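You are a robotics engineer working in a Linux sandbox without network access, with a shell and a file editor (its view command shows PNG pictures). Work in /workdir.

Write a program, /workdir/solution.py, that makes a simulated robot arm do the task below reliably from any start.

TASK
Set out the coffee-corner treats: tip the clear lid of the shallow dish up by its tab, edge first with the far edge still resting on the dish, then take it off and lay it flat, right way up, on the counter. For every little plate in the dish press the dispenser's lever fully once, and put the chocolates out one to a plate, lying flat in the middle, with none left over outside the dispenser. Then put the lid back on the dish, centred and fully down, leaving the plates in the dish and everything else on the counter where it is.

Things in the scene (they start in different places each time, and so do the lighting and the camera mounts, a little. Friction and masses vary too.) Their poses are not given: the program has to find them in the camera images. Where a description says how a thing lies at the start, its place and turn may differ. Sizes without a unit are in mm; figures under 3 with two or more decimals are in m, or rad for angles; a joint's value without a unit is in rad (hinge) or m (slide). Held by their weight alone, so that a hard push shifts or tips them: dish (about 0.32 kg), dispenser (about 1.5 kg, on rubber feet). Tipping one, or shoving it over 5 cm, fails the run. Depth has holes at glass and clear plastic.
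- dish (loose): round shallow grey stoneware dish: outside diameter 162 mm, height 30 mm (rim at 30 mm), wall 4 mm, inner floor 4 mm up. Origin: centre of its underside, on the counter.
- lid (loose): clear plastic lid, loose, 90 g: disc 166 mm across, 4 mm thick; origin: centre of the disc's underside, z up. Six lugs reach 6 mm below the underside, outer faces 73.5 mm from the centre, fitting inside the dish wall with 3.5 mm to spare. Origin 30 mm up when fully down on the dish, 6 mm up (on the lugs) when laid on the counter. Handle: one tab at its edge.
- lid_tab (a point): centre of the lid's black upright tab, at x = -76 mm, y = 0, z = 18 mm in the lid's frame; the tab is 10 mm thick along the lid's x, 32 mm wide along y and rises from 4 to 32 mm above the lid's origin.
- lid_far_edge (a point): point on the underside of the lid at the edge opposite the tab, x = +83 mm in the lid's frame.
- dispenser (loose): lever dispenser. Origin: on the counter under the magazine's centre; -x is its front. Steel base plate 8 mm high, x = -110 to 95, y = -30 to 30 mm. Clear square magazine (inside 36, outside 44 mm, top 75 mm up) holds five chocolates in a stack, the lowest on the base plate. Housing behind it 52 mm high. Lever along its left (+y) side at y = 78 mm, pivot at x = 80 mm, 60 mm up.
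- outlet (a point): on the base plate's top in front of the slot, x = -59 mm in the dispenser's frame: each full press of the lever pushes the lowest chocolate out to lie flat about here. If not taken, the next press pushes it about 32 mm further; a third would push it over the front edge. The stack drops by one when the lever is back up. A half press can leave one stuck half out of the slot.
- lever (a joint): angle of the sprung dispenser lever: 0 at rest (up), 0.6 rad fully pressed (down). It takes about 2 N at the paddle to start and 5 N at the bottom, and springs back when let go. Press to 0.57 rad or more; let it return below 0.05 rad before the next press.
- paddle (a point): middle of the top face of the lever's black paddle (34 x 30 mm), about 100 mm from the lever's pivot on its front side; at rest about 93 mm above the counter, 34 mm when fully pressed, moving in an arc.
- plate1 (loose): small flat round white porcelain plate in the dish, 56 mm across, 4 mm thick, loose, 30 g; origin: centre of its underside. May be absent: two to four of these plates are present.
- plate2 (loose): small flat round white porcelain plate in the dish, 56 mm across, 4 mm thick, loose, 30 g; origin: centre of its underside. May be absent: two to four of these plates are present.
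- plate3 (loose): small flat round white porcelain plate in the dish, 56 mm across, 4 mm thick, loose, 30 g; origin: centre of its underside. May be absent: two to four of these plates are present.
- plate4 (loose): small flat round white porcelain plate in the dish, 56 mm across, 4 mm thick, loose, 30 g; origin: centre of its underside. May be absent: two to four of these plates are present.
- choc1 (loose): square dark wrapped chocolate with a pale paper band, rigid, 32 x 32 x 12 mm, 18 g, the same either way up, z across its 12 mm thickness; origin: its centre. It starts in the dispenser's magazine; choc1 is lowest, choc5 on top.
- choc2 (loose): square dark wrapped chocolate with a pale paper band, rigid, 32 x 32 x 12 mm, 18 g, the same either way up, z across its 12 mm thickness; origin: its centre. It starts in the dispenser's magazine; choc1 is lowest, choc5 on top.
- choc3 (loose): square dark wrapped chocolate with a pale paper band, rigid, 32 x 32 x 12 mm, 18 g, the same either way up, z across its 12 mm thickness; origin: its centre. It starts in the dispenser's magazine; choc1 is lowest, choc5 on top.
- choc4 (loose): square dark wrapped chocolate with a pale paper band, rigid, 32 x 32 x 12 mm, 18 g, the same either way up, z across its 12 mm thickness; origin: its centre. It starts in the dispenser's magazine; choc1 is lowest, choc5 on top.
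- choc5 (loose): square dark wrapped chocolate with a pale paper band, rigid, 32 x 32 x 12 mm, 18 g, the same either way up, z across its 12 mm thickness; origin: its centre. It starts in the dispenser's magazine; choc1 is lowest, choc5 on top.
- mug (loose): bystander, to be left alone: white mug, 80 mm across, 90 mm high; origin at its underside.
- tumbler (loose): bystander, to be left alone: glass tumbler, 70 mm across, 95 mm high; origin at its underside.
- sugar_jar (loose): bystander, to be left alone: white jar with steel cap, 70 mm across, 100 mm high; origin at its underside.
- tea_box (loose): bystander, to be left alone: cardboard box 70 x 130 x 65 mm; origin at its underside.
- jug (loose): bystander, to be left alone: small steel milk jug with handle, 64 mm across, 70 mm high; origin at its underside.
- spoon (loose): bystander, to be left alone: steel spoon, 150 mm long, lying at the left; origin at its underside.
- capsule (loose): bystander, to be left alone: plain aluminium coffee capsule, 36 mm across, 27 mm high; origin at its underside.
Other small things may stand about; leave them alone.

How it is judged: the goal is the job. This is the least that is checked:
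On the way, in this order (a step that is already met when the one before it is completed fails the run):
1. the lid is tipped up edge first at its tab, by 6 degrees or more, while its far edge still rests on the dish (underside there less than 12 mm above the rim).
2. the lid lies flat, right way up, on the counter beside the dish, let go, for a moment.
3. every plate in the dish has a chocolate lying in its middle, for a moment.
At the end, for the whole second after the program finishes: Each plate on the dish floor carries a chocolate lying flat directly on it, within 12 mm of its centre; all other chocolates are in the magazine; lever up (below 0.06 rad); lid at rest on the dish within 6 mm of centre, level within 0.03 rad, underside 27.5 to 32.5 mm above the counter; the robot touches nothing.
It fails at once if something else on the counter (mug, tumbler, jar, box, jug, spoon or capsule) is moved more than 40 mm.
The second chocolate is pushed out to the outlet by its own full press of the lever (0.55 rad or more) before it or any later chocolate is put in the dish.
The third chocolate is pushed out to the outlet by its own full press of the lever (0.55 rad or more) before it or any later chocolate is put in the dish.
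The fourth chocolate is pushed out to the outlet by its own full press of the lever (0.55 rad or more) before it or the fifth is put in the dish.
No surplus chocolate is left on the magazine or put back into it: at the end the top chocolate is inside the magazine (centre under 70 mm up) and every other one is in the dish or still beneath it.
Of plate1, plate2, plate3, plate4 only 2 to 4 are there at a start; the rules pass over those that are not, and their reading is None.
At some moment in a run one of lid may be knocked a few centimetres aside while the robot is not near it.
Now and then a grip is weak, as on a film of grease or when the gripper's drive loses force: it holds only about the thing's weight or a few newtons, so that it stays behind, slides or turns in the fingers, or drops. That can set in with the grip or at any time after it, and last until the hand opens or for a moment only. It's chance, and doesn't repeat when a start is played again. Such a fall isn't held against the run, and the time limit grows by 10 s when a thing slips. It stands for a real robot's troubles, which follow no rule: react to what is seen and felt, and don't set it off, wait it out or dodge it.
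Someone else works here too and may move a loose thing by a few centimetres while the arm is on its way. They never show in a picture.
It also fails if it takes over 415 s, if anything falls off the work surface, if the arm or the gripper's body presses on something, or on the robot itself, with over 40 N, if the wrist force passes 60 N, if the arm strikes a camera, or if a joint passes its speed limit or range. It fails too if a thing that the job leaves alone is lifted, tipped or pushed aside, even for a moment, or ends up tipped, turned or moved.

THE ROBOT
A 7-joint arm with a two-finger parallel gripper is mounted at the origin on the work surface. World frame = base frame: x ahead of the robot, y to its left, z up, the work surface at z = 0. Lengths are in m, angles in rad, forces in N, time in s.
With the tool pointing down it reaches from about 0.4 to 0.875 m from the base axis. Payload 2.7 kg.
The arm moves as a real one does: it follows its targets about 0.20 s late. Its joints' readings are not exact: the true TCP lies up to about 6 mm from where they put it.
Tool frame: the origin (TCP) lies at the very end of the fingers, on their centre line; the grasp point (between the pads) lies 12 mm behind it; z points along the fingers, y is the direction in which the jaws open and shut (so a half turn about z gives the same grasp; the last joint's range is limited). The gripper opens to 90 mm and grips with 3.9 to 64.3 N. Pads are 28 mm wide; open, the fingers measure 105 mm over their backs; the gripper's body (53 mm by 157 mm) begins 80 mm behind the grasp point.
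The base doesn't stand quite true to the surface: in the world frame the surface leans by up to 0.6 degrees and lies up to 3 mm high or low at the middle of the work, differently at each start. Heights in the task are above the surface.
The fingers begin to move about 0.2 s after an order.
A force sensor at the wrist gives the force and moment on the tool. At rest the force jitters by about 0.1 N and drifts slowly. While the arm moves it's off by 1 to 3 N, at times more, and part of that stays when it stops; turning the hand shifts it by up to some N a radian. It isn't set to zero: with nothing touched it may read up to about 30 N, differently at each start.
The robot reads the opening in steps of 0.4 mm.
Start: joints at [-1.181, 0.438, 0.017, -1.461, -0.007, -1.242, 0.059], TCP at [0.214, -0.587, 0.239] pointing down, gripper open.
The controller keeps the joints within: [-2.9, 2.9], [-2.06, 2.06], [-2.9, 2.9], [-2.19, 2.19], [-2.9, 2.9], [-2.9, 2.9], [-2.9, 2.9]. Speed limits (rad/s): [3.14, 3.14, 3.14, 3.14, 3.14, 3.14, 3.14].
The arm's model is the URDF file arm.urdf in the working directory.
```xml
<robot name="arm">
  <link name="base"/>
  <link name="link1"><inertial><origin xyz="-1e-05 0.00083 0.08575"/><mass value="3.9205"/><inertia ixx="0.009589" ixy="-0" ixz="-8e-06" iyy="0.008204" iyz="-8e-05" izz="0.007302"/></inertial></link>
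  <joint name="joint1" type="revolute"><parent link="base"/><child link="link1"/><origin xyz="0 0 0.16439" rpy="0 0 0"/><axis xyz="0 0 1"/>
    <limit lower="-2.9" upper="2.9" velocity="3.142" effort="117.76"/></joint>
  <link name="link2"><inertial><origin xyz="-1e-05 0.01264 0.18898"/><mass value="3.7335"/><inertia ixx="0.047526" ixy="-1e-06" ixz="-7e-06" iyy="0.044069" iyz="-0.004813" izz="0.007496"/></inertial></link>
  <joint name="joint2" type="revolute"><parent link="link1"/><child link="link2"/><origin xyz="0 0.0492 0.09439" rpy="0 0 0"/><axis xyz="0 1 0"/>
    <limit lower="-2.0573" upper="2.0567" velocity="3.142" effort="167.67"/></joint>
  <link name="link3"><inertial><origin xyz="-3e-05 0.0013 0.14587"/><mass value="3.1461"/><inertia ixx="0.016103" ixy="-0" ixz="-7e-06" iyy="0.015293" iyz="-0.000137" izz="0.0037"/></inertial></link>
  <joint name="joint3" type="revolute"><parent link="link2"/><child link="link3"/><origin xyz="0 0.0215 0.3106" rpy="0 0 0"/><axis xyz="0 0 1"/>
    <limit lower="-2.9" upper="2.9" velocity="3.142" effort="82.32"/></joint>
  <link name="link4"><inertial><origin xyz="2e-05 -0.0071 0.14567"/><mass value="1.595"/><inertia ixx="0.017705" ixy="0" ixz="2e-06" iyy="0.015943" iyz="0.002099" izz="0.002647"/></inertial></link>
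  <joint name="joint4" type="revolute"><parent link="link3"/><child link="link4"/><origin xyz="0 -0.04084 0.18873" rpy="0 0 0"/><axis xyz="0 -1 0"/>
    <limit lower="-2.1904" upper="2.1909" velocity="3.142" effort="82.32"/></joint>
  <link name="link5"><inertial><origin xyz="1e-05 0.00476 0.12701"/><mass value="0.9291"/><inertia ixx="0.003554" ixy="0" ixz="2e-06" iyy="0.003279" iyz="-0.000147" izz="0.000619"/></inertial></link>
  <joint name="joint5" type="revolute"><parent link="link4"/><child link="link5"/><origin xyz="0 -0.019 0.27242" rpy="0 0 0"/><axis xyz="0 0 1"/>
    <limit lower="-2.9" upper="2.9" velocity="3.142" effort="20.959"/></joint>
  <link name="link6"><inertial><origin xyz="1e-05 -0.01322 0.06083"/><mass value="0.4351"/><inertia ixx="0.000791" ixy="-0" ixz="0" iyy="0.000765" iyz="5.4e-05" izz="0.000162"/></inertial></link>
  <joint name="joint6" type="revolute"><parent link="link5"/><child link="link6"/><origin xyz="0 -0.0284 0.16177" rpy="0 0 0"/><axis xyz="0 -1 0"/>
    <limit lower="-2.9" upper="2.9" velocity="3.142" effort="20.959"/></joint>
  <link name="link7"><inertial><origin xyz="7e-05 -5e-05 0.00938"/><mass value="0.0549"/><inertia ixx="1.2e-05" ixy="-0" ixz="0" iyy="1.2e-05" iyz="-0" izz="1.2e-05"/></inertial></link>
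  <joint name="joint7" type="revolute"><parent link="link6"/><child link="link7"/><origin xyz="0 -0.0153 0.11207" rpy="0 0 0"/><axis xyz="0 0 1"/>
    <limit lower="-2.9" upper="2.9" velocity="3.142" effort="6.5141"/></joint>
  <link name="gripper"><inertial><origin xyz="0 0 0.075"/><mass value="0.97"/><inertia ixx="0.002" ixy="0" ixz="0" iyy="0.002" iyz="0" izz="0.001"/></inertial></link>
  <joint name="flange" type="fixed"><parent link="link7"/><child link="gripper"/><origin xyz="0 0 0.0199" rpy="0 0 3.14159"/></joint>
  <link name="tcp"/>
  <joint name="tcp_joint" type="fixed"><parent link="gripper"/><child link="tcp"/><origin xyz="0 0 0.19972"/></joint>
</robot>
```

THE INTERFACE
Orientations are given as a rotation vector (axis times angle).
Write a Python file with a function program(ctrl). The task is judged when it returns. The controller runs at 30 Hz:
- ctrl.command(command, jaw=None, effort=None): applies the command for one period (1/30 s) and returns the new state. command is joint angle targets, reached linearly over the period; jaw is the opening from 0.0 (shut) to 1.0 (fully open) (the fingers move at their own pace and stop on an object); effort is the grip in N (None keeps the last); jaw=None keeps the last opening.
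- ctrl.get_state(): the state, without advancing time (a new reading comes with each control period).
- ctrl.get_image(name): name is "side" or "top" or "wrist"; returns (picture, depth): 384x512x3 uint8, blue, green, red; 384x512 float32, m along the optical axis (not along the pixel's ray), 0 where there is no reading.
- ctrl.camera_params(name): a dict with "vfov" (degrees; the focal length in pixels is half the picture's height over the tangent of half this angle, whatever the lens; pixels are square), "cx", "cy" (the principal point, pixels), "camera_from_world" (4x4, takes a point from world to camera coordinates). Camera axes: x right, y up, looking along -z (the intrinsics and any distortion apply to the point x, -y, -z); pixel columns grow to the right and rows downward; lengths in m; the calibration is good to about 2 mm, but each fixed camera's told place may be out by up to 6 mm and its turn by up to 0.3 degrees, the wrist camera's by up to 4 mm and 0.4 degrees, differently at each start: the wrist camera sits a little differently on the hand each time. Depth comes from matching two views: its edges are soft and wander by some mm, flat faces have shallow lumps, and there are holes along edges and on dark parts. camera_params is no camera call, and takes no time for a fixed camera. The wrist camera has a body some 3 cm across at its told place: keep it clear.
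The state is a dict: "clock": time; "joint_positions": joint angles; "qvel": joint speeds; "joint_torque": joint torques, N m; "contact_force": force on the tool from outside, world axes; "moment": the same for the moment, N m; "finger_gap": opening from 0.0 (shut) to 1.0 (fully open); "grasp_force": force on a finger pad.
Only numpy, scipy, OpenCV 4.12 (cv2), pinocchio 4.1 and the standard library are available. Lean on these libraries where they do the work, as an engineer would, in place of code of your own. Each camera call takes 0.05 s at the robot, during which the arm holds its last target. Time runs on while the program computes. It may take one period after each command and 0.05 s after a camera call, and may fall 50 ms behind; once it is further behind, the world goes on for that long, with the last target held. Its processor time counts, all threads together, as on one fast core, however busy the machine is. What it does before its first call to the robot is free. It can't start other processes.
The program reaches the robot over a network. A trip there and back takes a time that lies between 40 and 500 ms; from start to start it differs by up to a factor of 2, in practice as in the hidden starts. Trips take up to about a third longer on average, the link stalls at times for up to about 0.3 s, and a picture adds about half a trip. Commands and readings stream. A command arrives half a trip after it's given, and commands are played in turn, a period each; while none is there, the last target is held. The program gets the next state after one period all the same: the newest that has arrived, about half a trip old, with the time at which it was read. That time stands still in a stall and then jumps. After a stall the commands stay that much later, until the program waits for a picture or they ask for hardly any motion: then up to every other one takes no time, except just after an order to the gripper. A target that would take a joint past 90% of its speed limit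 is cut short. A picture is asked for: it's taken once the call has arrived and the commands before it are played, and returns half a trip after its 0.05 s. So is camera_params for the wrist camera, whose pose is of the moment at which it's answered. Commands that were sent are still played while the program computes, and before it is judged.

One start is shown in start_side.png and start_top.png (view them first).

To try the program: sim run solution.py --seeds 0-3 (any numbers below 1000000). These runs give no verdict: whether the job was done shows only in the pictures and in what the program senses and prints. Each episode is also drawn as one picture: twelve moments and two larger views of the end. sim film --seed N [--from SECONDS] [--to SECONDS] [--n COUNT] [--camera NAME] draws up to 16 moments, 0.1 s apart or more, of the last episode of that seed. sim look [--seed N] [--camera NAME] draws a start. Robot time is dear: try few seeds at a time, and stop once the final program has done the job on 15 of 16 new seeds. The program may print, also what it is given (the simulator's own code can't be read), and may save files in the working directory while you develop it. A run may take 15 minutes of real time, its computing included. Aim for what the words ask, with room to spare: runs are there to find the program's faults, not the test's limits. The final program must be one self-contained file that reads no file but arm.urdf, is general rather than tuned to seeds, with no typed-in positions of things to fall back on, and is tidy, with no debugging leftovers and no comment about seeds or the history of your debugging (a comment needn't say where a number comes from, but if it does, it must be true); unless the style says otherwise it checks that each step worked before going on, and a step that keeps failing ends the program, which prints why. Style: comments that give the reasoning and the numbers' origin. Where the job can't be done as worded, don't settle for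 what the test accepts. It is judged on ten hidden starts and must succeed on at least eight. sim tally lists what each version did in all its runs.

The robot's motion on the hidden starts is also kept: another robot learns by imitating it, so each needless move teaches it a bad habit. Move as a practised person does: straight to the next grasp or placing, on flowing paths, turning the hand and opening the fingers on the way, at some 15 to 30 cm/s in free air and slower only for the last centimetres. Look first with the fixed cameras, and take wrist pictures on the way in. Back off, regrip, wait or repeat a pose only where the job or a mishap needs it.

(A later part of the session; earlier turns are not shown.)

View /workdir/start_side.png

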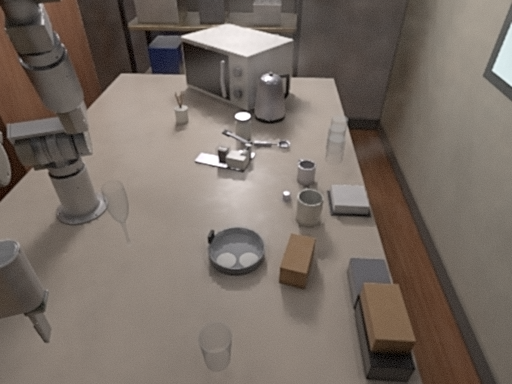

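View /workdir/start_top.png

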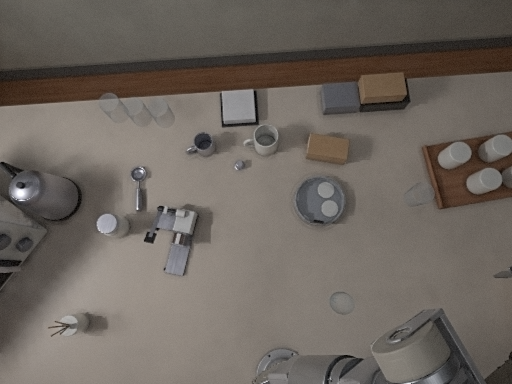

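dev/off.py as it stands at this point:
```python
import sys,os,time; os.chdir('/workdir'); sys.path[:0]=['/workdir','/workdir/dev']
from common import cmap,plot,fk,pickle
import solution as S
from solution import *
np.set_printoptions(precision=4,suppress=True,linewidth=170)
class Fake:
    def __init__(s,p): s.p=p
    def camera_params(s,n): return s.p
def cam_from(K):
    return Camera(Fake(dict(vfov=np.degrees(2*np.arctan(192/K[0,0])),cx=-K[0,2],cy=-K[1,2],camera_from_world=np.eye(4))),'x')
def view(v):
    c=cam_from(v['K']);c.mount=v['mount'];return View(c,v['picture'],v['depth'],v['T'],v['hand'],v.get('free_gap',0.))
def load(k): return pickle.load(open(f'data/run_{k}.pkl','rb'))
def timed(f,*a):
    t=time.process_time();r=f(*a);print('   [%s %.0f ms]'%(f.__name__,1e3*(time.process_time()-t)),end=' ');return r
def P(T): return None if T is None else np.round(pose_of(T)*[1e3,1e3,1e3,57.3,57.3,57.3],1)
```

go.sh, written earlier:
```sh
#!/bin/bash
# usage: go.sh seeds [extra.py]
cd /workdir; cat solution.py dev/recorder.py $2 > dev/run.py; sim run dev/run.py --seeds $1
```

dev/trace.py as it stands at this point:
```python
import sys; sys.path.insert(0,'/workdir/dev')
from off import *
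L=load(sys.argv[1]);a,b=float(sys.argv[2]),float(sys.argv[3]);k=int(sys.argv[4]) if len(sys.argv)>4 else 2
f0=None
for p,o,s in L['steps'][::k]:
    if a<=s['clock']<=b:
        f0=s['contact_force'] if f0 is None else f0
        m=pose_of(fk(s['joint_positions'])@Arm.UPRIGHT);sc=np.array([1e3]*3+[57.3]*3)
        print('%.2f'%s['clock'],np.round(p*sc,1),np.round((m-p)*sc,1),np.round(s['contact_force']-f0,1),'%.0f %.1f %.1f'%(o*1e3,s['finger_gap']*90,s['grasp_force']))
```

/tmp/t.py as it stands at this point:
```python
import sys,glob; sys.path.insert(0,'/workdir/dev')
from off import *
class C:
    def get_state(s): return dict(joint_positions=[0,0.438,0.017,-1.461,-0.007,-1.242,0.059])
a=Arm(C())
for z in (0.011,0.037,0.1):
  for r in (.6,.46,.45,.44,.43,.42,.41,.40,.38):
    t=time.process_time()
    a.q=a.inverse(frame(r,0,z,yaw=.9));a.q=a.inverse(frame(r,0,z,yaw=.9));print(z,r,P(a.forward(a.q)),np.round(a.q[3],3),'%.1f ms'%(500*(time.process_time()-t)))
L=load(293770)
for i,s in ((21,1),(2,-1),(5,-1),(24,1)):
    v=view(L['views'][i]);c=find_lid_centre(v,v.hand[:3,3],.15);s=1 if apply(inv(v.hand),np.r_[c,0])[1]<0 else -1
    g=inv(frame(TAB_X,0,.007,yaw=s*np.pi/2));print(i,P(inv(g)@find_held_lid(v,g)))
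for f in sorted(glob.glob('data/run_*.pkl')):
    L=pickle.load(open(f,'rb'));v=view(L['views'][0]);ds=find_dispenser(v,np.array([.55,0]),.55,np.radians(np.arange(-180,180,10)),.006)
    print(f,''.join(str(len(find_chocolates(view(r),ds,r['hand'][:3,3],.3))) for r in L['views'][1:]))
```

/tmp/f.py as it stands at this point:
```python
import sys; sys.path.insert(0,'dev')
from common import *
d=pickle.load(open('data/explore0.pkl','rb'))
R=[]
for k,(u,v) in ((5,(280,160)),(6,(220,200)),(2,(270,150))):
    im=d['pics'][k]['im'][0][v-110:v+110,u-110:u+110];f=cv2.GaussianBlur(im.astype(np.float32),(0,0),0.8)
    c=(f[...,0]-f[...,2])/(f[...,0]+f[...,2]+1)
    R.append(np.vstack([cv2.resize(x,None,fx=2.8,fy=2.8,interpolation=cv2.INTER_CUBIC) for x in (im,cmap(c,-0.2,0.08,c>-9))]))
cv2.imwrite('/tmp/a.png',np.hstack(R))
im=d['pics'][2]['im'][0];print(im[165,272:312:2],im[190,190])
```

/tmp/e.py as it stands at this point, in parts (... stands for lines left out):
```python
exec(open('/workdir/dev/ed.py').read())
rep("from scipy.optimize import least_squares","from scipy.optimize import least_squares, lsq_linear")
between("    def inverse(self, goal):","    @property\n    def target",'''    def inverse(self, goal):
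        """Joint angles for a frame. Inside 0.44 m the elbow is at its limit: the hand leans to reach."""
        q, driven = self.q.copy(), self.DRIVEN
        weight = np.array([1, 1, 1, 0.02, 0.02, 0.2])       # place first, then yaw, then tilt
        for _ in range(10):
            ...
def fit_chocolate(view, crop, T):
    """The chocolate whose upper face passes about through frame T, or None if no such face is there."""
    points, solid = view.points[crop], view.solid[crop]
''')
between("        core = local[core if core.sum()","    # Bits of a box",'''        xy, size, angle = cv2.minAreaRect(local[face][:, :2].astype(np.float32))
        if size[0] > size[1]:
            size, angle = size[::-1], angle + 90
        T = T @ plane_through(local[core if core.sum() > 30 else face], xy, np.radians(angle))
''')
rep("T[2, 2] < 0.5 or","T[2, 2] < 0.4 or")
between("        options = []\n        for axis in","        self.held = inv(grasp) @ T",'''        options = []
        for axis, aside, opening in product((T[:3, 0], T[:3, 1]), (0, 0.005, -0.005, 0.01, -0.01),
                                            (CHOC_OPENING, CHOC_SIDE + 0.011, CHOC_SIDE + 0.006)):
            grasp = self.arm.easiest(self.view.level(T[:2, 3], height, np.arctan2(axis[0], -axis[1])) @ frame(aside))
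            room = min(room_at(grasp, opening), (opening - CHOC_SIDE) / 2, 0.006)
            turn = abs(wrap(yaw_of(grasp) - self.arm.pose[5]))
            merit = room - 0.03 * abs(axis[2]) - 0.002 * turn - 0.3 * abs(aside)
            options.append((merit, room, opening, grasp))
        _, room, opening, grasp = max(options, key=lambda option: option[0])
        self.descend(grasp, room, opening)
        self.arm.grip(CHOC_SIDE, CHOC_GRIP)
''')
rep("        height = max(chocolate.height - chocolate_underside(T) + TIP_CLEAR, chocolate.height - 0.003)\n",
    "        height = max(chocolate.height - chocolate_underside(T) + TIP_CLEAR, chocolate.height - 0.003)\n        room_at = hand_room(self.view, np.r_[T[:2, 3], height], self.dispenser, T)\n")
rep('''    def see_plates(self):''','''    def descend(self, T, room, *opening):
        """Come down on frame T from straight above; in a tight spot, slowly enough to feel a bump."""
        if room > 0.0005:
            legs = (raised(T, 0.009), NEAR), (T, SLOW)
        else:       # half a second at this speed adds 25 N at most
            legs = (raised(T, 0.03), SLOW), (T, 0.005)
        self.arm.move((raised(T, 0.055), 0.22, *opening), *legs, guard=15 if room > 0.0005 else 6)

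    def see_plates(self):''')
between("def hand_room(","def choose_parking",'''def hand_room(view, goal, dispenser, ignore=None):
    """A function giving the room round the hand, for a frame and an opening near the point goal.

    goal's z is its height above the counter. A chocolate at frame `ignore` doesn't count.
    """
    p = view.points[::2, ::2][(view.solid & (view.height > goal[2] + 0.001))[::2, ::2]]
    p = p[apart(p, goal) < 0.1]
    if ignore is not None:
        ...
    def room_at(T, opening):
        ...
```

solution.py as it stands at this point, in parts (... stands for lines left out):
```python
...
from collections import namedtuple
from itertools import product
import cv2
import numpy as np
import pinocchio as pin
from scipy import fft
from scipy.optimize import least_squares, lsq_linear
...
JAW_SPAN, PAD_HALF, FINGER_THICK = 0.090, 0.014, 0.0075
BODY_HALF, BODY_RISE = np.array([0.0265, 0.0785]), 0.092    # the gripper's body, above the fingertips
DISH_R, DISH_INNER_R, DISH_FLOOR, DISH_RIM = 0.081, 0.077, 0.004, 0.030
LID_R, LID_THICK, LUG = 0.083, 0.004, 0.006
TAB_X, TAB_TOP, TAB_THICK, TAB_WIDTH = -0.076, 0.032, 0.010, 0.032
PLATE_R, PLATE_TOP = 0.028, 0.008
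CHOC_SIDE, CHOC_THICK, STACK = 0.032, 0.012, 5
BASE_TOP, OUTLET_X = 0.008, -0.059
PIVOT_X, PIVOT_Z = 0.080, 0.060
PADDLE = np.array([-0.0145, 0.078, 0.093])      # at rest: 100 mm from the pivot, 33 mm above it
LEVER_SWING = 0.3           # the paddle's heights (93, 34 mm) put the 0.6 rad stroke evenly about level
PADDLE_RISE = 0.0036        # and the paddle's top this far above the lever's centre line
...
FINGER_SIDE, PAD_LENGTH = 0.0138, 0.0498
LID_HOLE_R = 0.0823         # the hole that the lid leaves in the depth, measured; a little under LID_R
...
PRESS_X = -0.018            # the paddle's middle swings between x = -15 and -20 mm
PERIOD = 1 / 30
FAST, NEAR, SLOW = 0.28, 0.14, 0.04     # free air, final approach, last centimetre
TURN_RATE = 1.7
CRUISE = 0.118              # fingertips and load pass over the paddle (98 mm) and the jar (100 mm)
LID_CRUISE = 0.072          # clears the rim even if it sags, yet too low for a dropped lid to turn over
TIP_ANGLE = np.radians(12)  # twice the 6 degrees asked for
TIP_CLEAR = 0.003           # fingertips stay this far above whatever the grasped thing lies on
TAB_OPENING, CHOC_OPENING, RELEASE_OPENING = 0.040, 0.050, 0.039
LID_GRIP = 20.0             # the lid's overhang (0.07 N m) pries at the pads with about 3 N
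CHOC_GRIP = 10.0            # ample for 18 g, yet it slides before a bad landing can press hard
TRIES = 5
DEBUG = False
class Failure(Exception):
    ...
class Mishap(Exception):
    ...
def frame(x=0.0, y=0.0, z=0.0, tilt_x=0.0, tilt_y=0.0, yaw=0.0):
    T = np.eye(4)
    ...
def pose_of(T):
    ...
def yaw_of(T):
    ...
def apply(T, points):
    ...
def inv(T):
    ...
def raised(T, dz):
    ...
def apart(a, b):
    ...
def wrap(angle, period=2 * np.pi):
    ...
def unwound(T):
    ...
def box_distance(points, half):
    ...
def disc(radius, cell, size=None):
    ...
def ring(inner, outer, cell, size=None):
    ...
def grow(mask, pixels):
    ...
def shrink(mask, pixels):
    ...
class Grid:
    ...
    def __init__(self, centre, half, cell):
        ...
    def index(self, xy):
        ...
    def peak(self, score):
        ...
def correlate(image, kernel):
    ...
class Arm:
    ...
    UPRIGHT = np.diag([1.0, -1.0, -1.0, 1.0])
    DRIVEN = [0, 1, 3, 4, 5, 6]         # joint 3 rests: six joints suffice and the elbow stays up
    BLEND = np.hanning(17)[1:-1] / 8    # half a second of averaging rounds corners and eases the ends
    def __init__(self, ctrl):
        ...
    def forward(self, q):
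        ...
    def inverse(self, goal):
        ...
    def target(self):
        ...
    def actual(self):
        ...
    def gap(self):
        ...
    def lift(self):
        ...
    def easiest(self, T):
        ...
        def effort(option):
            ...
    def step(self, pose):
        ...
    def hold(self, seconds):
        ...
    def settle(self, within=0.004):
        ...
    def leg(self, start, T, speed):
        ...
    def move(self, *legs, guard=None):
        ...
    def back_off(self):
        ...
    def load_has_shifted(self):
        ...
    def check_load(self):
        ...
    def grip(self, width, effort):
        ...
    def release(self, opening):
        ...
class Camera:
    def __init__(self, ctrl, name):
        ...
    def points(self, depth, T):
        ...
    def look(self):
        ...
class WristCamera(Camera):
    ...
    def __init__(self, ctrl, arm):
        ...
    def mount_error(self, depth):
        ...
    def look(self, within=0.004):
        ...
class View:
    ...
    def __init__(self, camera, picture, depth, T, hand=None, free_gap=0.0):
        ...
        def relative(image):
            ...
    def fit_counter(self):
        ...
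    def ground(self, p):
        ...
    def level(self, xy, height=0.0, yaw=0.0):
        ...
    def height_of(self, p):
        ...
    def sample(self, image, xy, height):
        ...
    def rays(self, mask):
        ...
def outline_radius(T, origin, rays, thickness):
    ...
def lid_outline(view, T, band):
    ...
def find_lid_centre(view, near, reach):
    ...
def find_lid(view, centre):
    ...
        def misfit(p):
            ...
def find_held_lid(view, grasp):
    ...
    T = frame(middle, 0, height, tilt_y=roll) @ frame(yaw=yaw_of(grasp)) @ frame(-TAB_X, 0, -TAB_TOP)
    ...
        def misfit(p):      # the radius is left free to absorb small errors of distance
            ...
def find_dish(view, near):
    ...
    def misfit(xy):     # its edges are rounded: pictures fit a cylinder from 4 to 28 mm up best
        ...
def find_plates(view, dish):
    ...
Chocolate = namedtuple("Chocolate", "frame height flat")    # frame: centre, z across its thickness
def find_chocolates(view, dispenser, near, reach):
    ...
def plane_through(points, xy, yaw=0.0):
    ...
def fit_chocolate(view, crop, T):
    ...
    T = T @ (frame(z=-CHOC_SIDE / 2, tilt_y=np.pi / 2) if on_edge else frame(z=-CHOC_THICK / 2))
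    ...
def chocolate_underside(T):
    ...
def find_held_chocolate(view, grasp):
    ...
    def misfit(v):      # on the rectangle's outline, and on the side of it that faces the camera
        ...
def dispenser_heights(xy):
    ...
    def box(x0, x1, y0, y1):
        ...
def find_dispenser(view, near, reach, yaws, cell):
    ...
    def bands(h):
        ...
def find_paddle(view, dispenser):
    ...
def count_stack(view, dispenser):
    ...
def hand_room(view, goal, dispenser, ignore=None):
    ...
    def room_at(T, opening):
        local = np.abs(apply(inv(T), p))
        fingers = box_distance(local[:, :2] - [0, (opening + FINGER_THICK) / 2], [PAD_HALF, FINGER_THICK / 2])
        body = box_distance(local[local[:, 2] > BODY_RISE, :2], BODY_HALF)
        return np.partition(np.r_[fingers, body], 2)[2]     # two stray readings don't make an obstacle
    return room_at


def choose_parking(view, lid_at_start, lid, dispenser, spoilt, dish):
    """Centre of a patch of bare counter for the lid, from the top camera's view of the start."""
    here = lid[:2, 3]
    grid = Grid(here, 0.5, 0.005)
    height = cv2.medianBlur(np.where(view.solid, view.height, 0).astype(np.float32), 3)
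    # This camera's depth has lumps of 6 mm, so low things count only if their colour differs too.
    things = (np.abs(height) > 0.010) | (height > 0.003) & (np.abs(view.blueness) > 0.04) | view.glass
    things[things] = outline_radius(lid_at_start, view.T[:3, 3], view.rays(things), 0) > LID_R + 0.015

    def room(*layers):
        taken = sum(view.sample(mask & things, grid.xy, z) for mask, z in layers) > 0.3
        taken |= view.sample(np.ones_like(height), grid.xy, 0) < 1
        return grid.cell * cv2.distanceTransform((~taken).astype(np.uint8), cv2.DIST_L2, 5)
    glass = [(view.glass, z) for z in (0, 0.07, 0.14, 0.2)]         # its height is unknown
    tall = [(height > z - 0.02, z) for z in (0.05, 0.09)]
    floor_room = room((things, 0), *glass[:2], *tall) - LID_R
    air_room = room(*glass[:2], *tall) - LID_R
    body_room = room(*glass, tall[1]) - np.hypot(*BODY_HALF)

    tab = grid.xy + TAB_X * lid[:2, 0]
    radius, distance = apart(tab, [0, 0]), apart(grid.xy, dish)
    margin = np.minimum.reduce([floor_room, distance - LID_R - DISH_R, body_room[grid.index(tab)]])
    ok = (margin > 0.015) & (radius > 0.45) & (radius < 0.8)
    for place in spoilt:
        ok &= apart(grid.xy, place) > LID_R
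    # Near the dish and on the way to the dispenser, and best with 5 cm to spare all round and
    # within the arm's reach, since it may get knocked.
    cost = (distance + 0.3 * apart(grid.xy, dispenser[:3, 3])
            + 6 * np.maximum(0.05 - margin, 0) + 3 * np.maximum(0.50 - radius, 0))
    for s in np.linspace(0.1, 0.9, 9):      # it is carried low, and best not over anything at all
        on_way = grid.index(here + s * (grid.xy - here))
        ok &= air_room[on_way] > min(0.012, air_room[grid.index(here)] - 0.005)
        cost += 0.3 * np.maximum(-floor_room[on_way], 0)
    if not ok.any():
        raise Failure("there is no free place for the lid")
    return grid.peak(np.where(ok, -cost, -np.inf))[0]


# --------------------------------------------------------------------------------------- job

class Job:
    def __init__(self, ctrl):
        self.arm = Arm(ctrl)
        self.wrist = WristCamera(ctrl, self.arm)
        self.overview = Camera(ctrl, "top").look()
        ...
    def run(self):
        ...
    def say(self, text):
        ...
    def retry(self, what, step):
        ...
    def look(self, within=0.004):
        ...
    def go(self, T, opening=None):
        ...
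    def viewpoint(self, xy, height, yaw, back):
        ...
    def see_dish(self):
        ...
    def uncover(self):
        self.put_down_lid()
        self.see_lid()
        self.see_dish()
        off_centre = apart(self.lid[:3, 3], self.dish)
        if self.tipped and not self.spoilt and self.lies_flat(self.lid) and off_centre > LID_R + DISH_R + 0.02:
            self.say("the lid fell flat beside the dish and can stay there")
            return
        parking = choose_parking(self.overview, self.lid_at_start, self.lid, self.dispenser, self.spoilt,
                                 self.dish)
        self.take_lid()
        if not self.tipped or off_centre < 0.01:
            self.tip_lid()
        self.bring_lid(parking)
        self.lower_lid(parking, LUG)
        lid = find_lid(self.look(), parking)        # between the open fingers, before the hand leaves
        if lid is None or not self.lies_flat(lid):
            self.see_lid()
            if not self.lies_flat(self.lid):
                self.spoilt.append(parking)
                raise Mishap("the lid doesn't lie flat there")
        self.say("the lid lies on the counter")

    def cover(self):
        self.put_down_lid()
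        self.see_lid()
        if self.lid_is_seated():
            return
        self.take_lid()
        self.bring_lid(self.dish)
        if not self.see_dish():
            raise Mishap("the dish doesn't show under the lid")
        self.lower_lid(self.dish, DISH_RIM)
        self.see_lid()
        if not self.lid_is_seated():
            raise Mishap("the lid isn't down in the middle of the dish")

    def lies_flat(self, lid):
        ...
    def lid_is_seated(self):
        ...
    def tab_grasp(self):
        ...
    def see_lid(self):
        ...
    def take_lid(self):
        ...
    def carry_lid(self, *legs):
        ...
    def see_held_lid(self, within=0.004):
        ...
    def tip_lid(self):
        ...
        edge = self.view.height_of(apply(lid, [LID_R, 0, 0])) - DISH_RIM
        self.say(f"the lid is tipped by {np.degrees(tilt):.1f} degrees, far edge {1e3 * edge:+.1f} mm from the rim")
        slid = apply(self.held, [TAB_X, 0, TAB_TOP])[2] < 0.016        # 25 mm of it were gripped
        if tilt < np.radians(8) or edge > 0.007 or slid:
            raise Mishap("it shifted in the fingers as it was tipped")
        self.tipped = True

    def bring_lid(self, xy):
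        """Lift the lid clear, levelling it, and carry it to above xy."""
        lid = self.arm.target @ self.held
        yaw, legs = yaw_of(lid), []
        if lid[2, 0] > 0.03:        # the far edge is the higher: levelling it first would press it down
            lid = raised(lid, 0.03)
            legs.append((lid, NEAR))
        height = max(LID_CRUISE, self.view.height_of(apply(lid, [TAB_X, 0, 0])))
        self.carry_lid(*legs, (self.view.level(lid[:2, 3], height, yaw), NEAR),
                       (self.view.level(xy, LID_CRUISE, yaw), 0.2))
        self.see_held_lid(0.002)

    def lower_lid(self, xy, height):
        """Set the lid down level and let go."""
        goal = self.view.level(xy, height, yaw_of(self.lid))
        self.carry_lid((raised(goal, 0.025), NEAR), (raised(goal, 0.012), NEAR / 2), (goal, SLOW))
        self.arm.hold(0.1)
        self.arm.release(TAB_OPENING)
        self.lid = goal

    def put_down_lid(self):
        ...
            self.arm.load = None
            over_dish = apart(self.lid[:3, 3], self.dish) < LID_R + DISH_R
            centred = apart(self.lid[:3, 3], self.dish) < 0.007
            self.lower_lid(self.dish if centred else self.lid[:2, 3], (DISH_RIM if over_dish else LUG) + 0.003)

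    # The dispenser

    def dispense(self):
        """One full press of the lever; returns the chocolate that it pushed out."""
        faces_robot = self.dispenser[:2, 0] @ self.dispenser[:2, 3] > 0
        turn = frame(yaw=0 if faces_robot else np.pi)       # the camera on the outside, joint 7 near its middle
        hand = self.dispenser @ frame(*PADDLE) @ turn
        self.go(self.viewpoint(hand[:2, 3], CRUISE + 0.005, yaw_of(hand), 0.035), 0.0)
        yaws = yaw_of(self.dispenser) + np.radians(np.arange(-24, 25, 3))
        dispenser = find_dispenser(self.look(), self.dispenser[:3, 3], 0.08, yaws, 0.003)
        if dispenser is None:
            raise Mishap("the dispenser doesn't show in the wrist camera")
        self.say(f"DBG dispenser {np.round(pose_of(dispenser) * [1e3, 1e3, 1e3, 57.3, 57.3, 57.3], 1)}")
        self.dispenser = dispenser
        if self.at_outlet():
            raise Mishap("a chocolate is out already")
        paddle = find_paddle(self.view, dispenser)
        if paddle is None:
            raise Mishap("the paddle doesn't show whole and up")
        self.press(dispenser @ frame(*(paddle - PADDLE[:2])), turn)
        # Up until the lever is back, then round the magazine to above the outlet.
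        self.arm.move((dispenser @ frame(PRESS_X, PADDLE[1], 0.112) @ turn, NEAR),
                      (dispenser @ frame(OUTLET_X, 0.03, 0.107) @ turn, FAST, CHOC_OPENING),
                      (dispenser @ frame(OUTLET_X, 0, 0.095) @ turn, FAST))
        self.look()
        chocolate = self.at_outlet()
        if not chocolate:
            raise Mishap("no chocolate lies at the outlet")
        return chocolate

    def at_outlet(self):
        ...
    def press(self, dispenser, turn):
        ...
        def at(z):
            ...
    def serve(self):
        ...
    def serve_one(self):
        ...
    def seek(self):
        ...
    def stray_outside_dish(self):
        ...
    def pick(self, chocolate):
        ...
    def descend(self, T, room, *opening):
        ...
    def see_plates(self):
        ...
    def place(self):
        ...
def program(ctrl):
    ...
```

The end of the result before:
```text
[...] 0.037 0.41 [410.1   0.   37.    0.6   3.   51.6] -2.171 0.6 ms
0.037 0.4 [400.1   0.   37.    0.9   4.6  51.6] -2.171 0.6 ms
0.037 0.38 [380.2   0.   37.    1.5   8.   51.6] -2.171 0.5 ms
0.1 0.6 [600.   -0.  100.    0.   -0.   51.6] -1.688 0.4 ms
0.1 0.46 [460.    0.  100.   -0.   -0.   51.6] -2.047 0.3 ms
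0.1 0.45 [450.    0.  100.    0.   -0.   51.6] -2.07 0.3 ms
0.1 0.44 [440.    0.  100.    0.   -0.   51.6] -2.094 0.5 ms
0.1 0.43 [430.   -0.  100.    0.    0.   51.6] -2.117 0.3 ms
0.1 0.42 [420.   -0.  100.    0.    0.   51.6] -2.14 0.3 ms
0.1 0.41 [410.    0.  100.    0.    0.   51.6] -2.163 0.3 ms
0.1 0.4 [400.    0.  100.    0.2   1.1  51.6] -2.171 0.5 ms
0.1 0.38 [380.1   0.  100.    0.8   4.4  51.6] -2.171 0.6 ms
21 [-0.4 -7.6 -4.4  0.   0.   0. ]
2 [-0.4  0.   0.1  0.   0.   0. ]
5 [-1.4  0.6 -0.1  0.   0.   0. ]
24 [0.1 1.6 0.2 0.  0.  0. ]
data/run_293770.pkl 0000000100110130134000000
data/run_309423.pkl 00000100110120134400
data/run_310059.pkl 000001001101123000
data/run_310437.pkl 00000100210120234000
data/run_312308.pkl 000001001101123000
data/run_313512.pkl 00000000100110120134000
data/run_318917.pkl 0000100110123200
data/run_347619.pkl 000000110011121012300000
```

```bash
cd /workdir; cat > dev/drops.py <<'E'

# ---- development: deliver chocolates to awkward places instead of the plate
_place = Job.place
def _drop(j, xy, h, yaw=None, tilt=0):
    a = j.arm; yaw = a.pose[5] if yaw is None else yaw
    j.go(j.view.level(xy, CRUISE, yaw)); a.move((j.view.level(xy, h, yaw) @ frame(tilt_y=tilt), 0.08)); a.hold(0.3); a.release(0.04); a.hold(0.5)
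def _pl(j):
    kind = DROPS.pop(0) if DROPS else None
    if kind is None: return _place(j)
    a = j.arm; print("INJECT", kind, a.state["clock"])
    if kind == "lid": _drop(j, j.lid[:2, 3] + 0.02 * j.lid[:2, 0], 0.035)
    if kind == "inwall": _drop(j, j.dish + [0.066, 0], 0.042, 0.0)
    if kind == "outwall": _drop(j, j.dish + [0.092, 0], 0.042, 0.0)
    if kind == "side": _drop(j, apply(j.dispenser, [-0.075, 0.035, 0])[:2], 0.03, a.pose[5] + 0.6)
    if kind == "stack":
        j.see_plates(); c = find_chocolates(j.view, j.dispenser, j.dish, DISH_R)[0]; _drop(j, c.frame[:2, 3] + [0.008, 0.012], 0.04)
    if kind == "edge":
        xy = apply(j.dispenser, [-0.06, 0, 0])[:2]; xy = (xy + j.dish) / 2; xy = xy / np.linalg.norm(xy) * 0.5
        xy = np.array(EDGE_XY); yaw = np.arctan2(xy[1], xy[0]) + np.pi / 2
        _drop(j, xy, 0.004, yaw); T = j.view.level(xy, 0.0105, yaw)
        a.move((raised(T, 0.04), NEAR), (raised(T, 0.04) @ frame(tilt_y=-0.6), NEAR), (T @ frame(tilt_y=-0.6) @ frame(z=0.0), SLOW, 0.05)); a.hold(0.4); a.grip(0.032, 15)
        a.move((raised(T, 0.05) @ frame(tilt_y=-0.6), NEAR), (raised(T, 0.05) @ frame(tilt_y=0.95), NEAR), (j.view.level(xy, 0.019, yaw) @ frame(tilt_y=0.95), SLOW)); a.hold(0.5); a.release(0.06); a.hold(0.5)
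        a.move((raised(a.target, 0.06), NEAR), (j.view.level(xy, CRUISE, yaw - np.pi / 2), NEAR))
    a.held_until = a.actual[:3, 3]
    raise Mishap("injected drop: " + kind)
Job.place = _pl
E
(echo 'DROPS=["lid","inwall",None,None,"stack","side",None,"outwall"]'; cat dev/drops.py) > /tmp/f2.py;  dev/go.sh 8 /tmp/f2.py > /tmp/o.txt; grep -v "DBG left\|DBG disp" /tmp/o.txt
```

```text
seed 8: ran (100.91 s, 1.02 s of it while the program computed)
  peaks (forces smoothed over 0.04 s; joint_speed as a share of its limit): {'wrist_N': 15.76, 'joint_speed': 0.6}; upsets: ['lid knocked at 33.2 s']
  printed:
    mount error [-1.34  1.4   1.47]
       5.3 s  DBG lid [497.3 197.8  29.2  -0.4  -0.  -12. ]
       9.3 s  DBG held [ 0.3 -0.9  0.6  0.  -0.   0. ]
       9.3 s  the lid is tipped by 12.3 degrees, far edge -1.7 mm from the rim
      11.9 s  DBG held [ 0.1  0.2 -0.1  0.   0.   0. ]
      14.1 s  DBG flat 0.5 6.0
      14.1 s  the lid lies on the counter
      19.0 s  DBG the lever is at its stop, with 10.8 N
      21.1 s  DBG pick [ 523.4 -145.5   12.8   -0.6   -0.   -94.6] 0.0146
    INJECT lid 22.8583
      28.2 s  serving a chocolate: injected drop: lid
      29.6 s  DBG pick [703.2 340.4  14.7  -0.7   0.   96. ] 0.0161
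    INJECT inwall 31.5667
      35.6 s  serving a chocolate: injected drop: inwall
      37.6 s  DBG plate [-29. -35.] []
      37.6 s  DBG plate [-34.  28.] []
      37.6 s  DBG plate [27. 36.] []
      37.6 s  DBG pick [ 534.5  206.6   13.5    9.1    5.1 -120.6] 0.0141
      41.7 s  DBG plate [-34.  28.] []
      41.7 s  DBG plate [-29. -35.] []
      41.7 s  DBG plate [26. 36.] []
      41.7 s  DBG held [-0.1  0.   2.4] 8.7
      41.7 s  DBG room 2.9 turn 0
      47.9 s  DBG the lever is at its stop, with 10.7 N
      50.0 s  DBG pick [ 523.1 -145.1   12.9   -0.9   -0.2  -93.3] 0.0146
      54.6 s  DBG plate [-29. -35.] []
      54.6 s  DBG plate [27. 36.] [array([-1.1, -1.1, 14.1])]
      54.6 s  DBG plate [-34.  28.] []
      54.6 s  DBG held [1.3 0.  4.1] -0.3
      54.6 s  DBG room 2.6 turn 20
      60.5 s  DBG the lever is at its stop, with 11.4 N
      62.6 s  DBG pick [ 523.7 -145.6   12.8   -0.7    0.4   85.5] 0.0145
    INJECT stack 64.3833
      67.3 s  DBG plate [-29. -35.] [array([ 0. , -0.2, 14.3])]
      67.3 s  DBG plate [27. 36.] [array([-1.1, -1.2, 14.2])]
      67.3 s  DBG plate [-34.  28.] []
      70.7 s  serving a chocolate: injected drop: stack
      72.5 s  DBG plate [-29. -35.] [array([-0.4,  0.2, 14.3])]
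      72.5 s  DBG plate [-34.  29.] []
      72.5 s  DBG plate [27. 37.] []
      72.5 s  DBG pick [527.9 239.4  30.   17.5  -1.6 -95.5] 0.0308
    INJECT side 74.9
      79.6 s  serving a chocolate: injected drop: side
      81.1 s  DBG pick [504.  -95.   10.8 -13.2   1.  119.1] 0.0106
      85.4 s  DBG plate [-29. -35.] [array([-0.4,  1. , 14.2])]
      85.4 s  DBG plate [27. 36.] [array([-1.2, -0.9, 14.1])]
      85.4 s  DBG plate [-34.  29.] []
      85.4 s  DBG held [-7.9  0.  -1.6] 17.0
      85.4 s  DBG room 2.9 turn 20
      89.3 s  DBG plate [-29. -34.] [array([-0.1, -0.6, 14.2])]
      89.3 s  DBG plate [27. 37.] [array([-1. , -1.7, 14.2])]
      89.3 s  DBG plate [-34.  29.] [array([-0. ,  0.5, 14.1])]
      91.3 s  DBG lid [704.6 385.4   4.4  -0.5  -0.1 -14.3]
      96.4 s  DBG held [-0.1 -0.8 -0.   0.   0.  -0. ]
      99.3 s  DBG lid [494.2 194.3  30.   -0.4  -0.  -14.8]
      99.3 s  the lid is 0.7 mm off centre and 29.9 mm up
      99.3 s  done: 3 chocolates served and the lid back on
    log 335869
    weak readings [(23.3, 7.6, 32.1), (23.6, 6.6, 32.1), (23.9, 6.6, 32.1), (24.3, 6.6, 32.1), (24.6, 6.6, 32.1), (24.9, 6.6, 32.1), (25.3, 6.6, 32.1), (25.6, 6.6, 32.1), (25.9, 6.6, 32.1), (26.3, 6.6, 32.1), (26.6, 6.6, 32.1), (26.9, 6.6, 32.1), (27.3, 6.6, 32.1)]
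seed 8 drawn, picture: /workdir/pics/film_25_8.png
1 run
```

View /workdir/pics/film_25_8.png

```bash
cd /workdir; cat > dev/park.py <<'E'
import sys,glob; sys.path.insert(0,'/workdir/dev')
from off import *
I=[]
for f in sorted(glob.glob('data/run_*.pkl'),key=os.path.getmtime)[-int(sys.argv[1]):]:
    L=pickle.load(open(f,'rb'));r=L['views'][0];v=view(r);m=np.array([.55,0]);c=find_lid_centre(v,m,.55);lid=find_lid(v,c);ds=find_dispenser(v,m,.55,np.radians(np.arange(-180,180,10)),.006)
    im=r['picture'].copy()
    def px(p): u=apply(inv(v.T),p)@v.camera.K.T;return np.rint(u[...,:2]/u[...,2:]).astype(np.int32)
    if lid is None: print(f,'no tab');lid=v.level(c,.03,np.arctan2(c[1],c[0]))
    p=choose_parking(v,lid,lid,ds,[],c);a=np.linspace(0,6.28,40);cv2.polylines(im,[px(np.c_[p+LID_R*np.c_[np.cos(a),np.sin(a)],0*a])],True,(0,255,0));cv2.circle(im,tuple(px(np.r_[p+TAB_X*lid[:2,0],0]).tolist()),3,(0,0,255),-1)
    cv2.polylines(im,[px(apply(ds,[[-.11,-.03,0],[.095,-.03,0],[.095,.1,0],[.022,.1,0],[.022,.03,0],[-.11,.03,0]]))],True,(255,0,0));cv2.putText(im,f[-10:-4],(70,100),0,.5,(0,255,255));I.append(im[80:340,60:470])
while len(I)%4: I.append(0*I[0])
cv2.imwrite('/tmp/a.png',np.vstack([np.hstack(I[k:k+4]) for k in range(0,len(I),4)]))
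E
python3 dev/park.py 12
```

View /tmp/a.png

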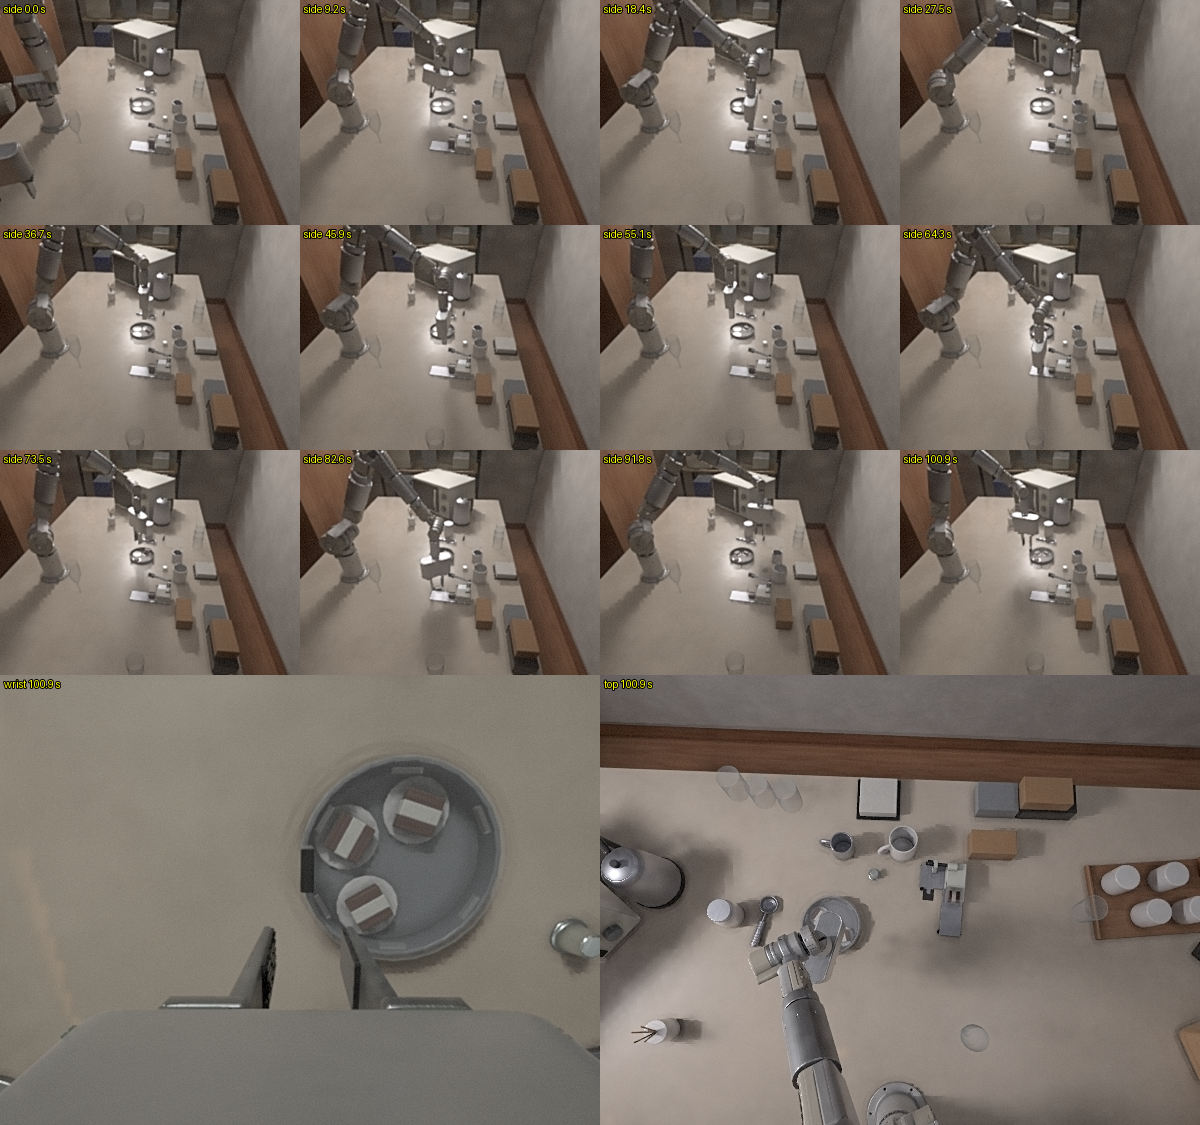

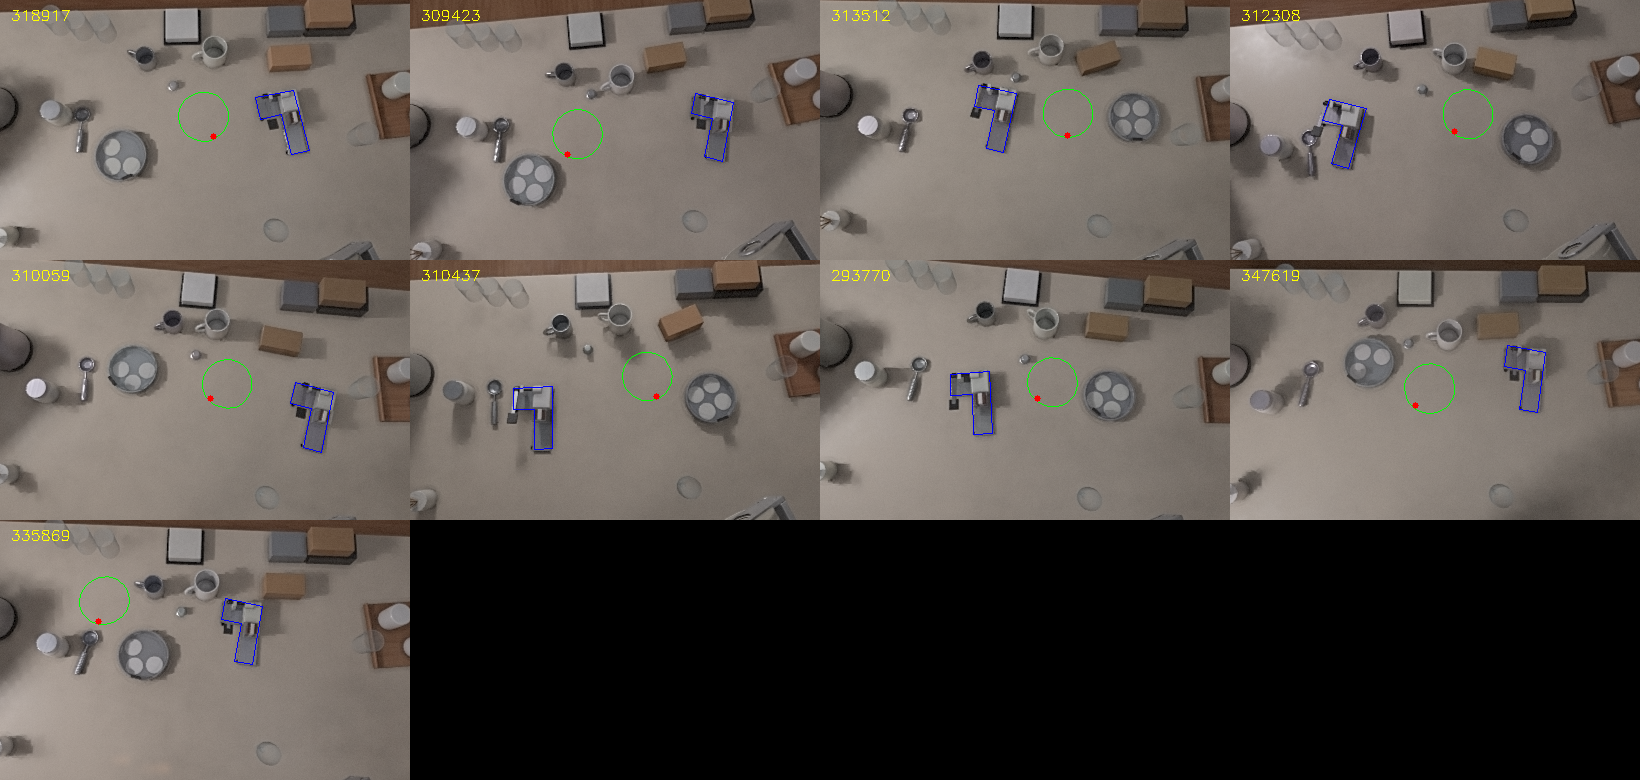

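```bash
cd /workdir; cat > /tmp/e.py <<'E'
exec(open('/workdir/dev/ed.py').read())
between("def choose_parking(","    height = cv2.medianBlur",'''def choose_parking(view, lid_at_start, lid, turns, dish, dispenser, spoilt):
    """A patch of bare counter for the lid, from the top camera's view of the start.

    Returns its centre and by which of the turns to turn the lid so that the tab is in reach there.
    """
    here = lid[:2, 3]
    grid = Grid(here, 0.5, 0.005)
''')
between("    tab = grid.xy + TAB_X * lid[:2, 0]","# --------------------------------------------------------------------------------------- job",'''    # Near the dish and on the way to the dispenser; carried low, and best not over anything at all.
    distance = apart(grid.xy, dish)
    cost = distance + 0.3 * apart(grid.xy, dispenser[:3, 3])
    for s in np.linspace(0.1, 0.9, 9):
        on_way = grid.index(here + s * (grid.xy - here))
        cost += 0.3 * np.maximum(-floor_room[on_way], 0)
        cost[air_room[on_way] < min(0.012, air_room[grid.index(here)] - 0.005)] = np.inf
    for place in spoilt:
        cost[apart(grid.xy, place) < LID_R] = np.inf
    # It may get knocked some 5 cm, so it is best that far from everything and from the reach's limit.
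    options = []
    for turn in turns:
        tab = grid.xy + TAB_X * (lid @ frame(yaw=turn))[:2, 0]
        radius = apart(tab, [0, 0])
        margin = np.minimum.reduce([floor_room, distance - LID_R - DISH_R, body_room[grid.index(tab)]])
        total = cost + 10 * np.maximum(0.06 - margin, 0) + 3 * np.maximum(0.48 - radius, 0) + 0.01 * abs(turn)
        centre, merit = grid.peak(np.where((margin > 0.015) & (radius > 0.44) & (radius < 0.8), -total, -np.inf))
        options.append((merit, centre, turn))
    merit, centre, turn = max(options, key=lambda option: option[0])
    if not np.isfinite(merit):
        raise Failure("there is no free place for the lid")
    return centre, turn


''')
between("        parking = choose_parking(","        self.take_lid()",'''        # The hand has to turn to the dispenser anyway, so it may do any part of that with the lid.
        turns = np.linspace(0, unwound(self.dispenser @ self.facing())[5] - unwound(self.tab_grasp())[5], 5)
        parking, turn = choose_parking(self.overview, self.lid_at_start, self.lid, turns, self.dish,
                                       self.dispenser, self.spoilt)
''')
rep("        self.bring_lid(parking)\n","        self.bring_lid(parking, turn)\n")
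rep('''        self.bring_lid(self.dish)
''','''        # Back the way it was, where the fingers had room beside the dish, as far as joint 7 allows.
        bearing = np.arctan2(self.dish[1], self.dish[0])
        yaw = self.arm.pose[5] + wrap(yaw_of(self.lid_at_start) - yaw_of(self.lid))
        self.bring_lid(self.dish, np.clip(yaw, bearing - 2.3, bearing + 2.3) - self.arm.pose[5])
''')
between("    def bring_lid(self, xy):","    def lower_lid(",'''    def bring_lid(self, xy, turn):
        """Lift the lid clear, levelling it, and carry it to above xy, turning it about its centre."""
        lid = self.arm.target @ self.held
        start, yaw, legs = lid[:2, 3], yaw_of(lid), []
        if lid[2, 0] > 0.03:        # the far edge is the higher: levelling it first would press it down
            lid = raised(lid, 0.03)
            legs.append((lid, NEAR))
        height = max(LID_CRUISE, self.view.height_of(apply(lid, [TAB_X, 0, 0])))
        legs.append((self.view.level(start, height, yaw), NEAR))
        legs += [(self.view.level(start + s * (xy - start), height + s * (LID_CRUISE - height), yaw + s * turn), 0.22)
                 for s in (0.25, 0.5, 0.75, 1.0)]
        self.carry_lid(*legs)
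        self.see_held_lid(0.002)

''')
rep('''        faces_robot = self.dispenser[:2, 0] @ self.dispenser[:2, 3] > 0
        turn = frame(yaw=0 if faces_robot else np.pi)       # the camera on the outside, joint 7 near its middle
''','''        turn = self.facing()
''')
rep('''    def dispense(self):''','''    def facing(self):
        """The hand's turn at the dispenser: jaws across it, joint 7 near the middle of its range."""
        return frame(yaw=0 if self.dispenser[:2, 0] @ self.dispenser[:2, 3] > 0 else np.pi)

    def dispense(self):''')
rep('''    p = p[apart(p, goal) < 0.1]
''','''    if goal[2] < LUG + LID_THICK:       # holes in the depth may be the lid, lying on the counter
        rays, eye = view.rays(view.glass)[::3], view.T[:3, 3]
        p = np.r_[p, eye + rays * (view.ground(goal) + LUG + LID_THICK - eye[2]) / rays[:, 2:]]
    p = p[apart(p, goal) < 0.1]
''')
save()
E
python3 /tmp/e.py; python3 - <<'E'
s=open('/workdir/dev/park.py').read()
s=s.replace("p=choose_parking(v,lid,lid,ds,[],c);","""A=type('C',(),dict(get_state=lambda s:dict(joint_positions=[-1.181,0.438,0.017,-1.461,-0.007,-1.242,0.059])));g=Arm(A()).easiest(lid@frame(TAB_X,yaw=np.pi/2));p,turn=timed(choose_parking,v,lid,lid,np.linspace(0,unwound(ds)[5]-unwound(g)[5],5),c,ds,[]);print(f,np.degrees([unwound(g)[5],turn]).round(),p);lid=lid@frame(yaw=turn);""")
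open('/workdir/dev/park.py','w').write(s)
E
OPENBLAS_NUM_THREADS=1 python3 dev/park.py 12
```

View /tmp/a.png

```text
   [choose_parking 54 ms] data/run_318917.pkl [-67.  38.] [0.5194 0.0691]
   [choose_parking 56 ms] data/run_309423.pkl [ 59. -40.] [0.4791 0.0947]
   [choose_parking 55 ms] data/run_313512.pkl [-92.   0.] [ 0.5514 -0.0972]
   [choose_parking 57 ms] data/run_312308.pkl [-134.    0.] [ 0.5344 -0.0781]
   [choose_parking 53 ms] data/run_310059.pkl [ 46. -28.] [0.4878 0.0653]
   [choose_parking 55 ms] data/run_310437.pkl [-71.   0.] [ 0.5446 -0.0712]
   [choose_parking 50 ms] data/run_293770.pkl [-127.  137.] [ 0.4738 -0.0328]
   [choose_parking 52 ms] data/run_347619.pkl [ 51. -15.] [0.5215 0.0212]
   [choose_parking 52 ms] data/run_335869.pkl [ 79. -89.] [0.2984 0.2908]
```

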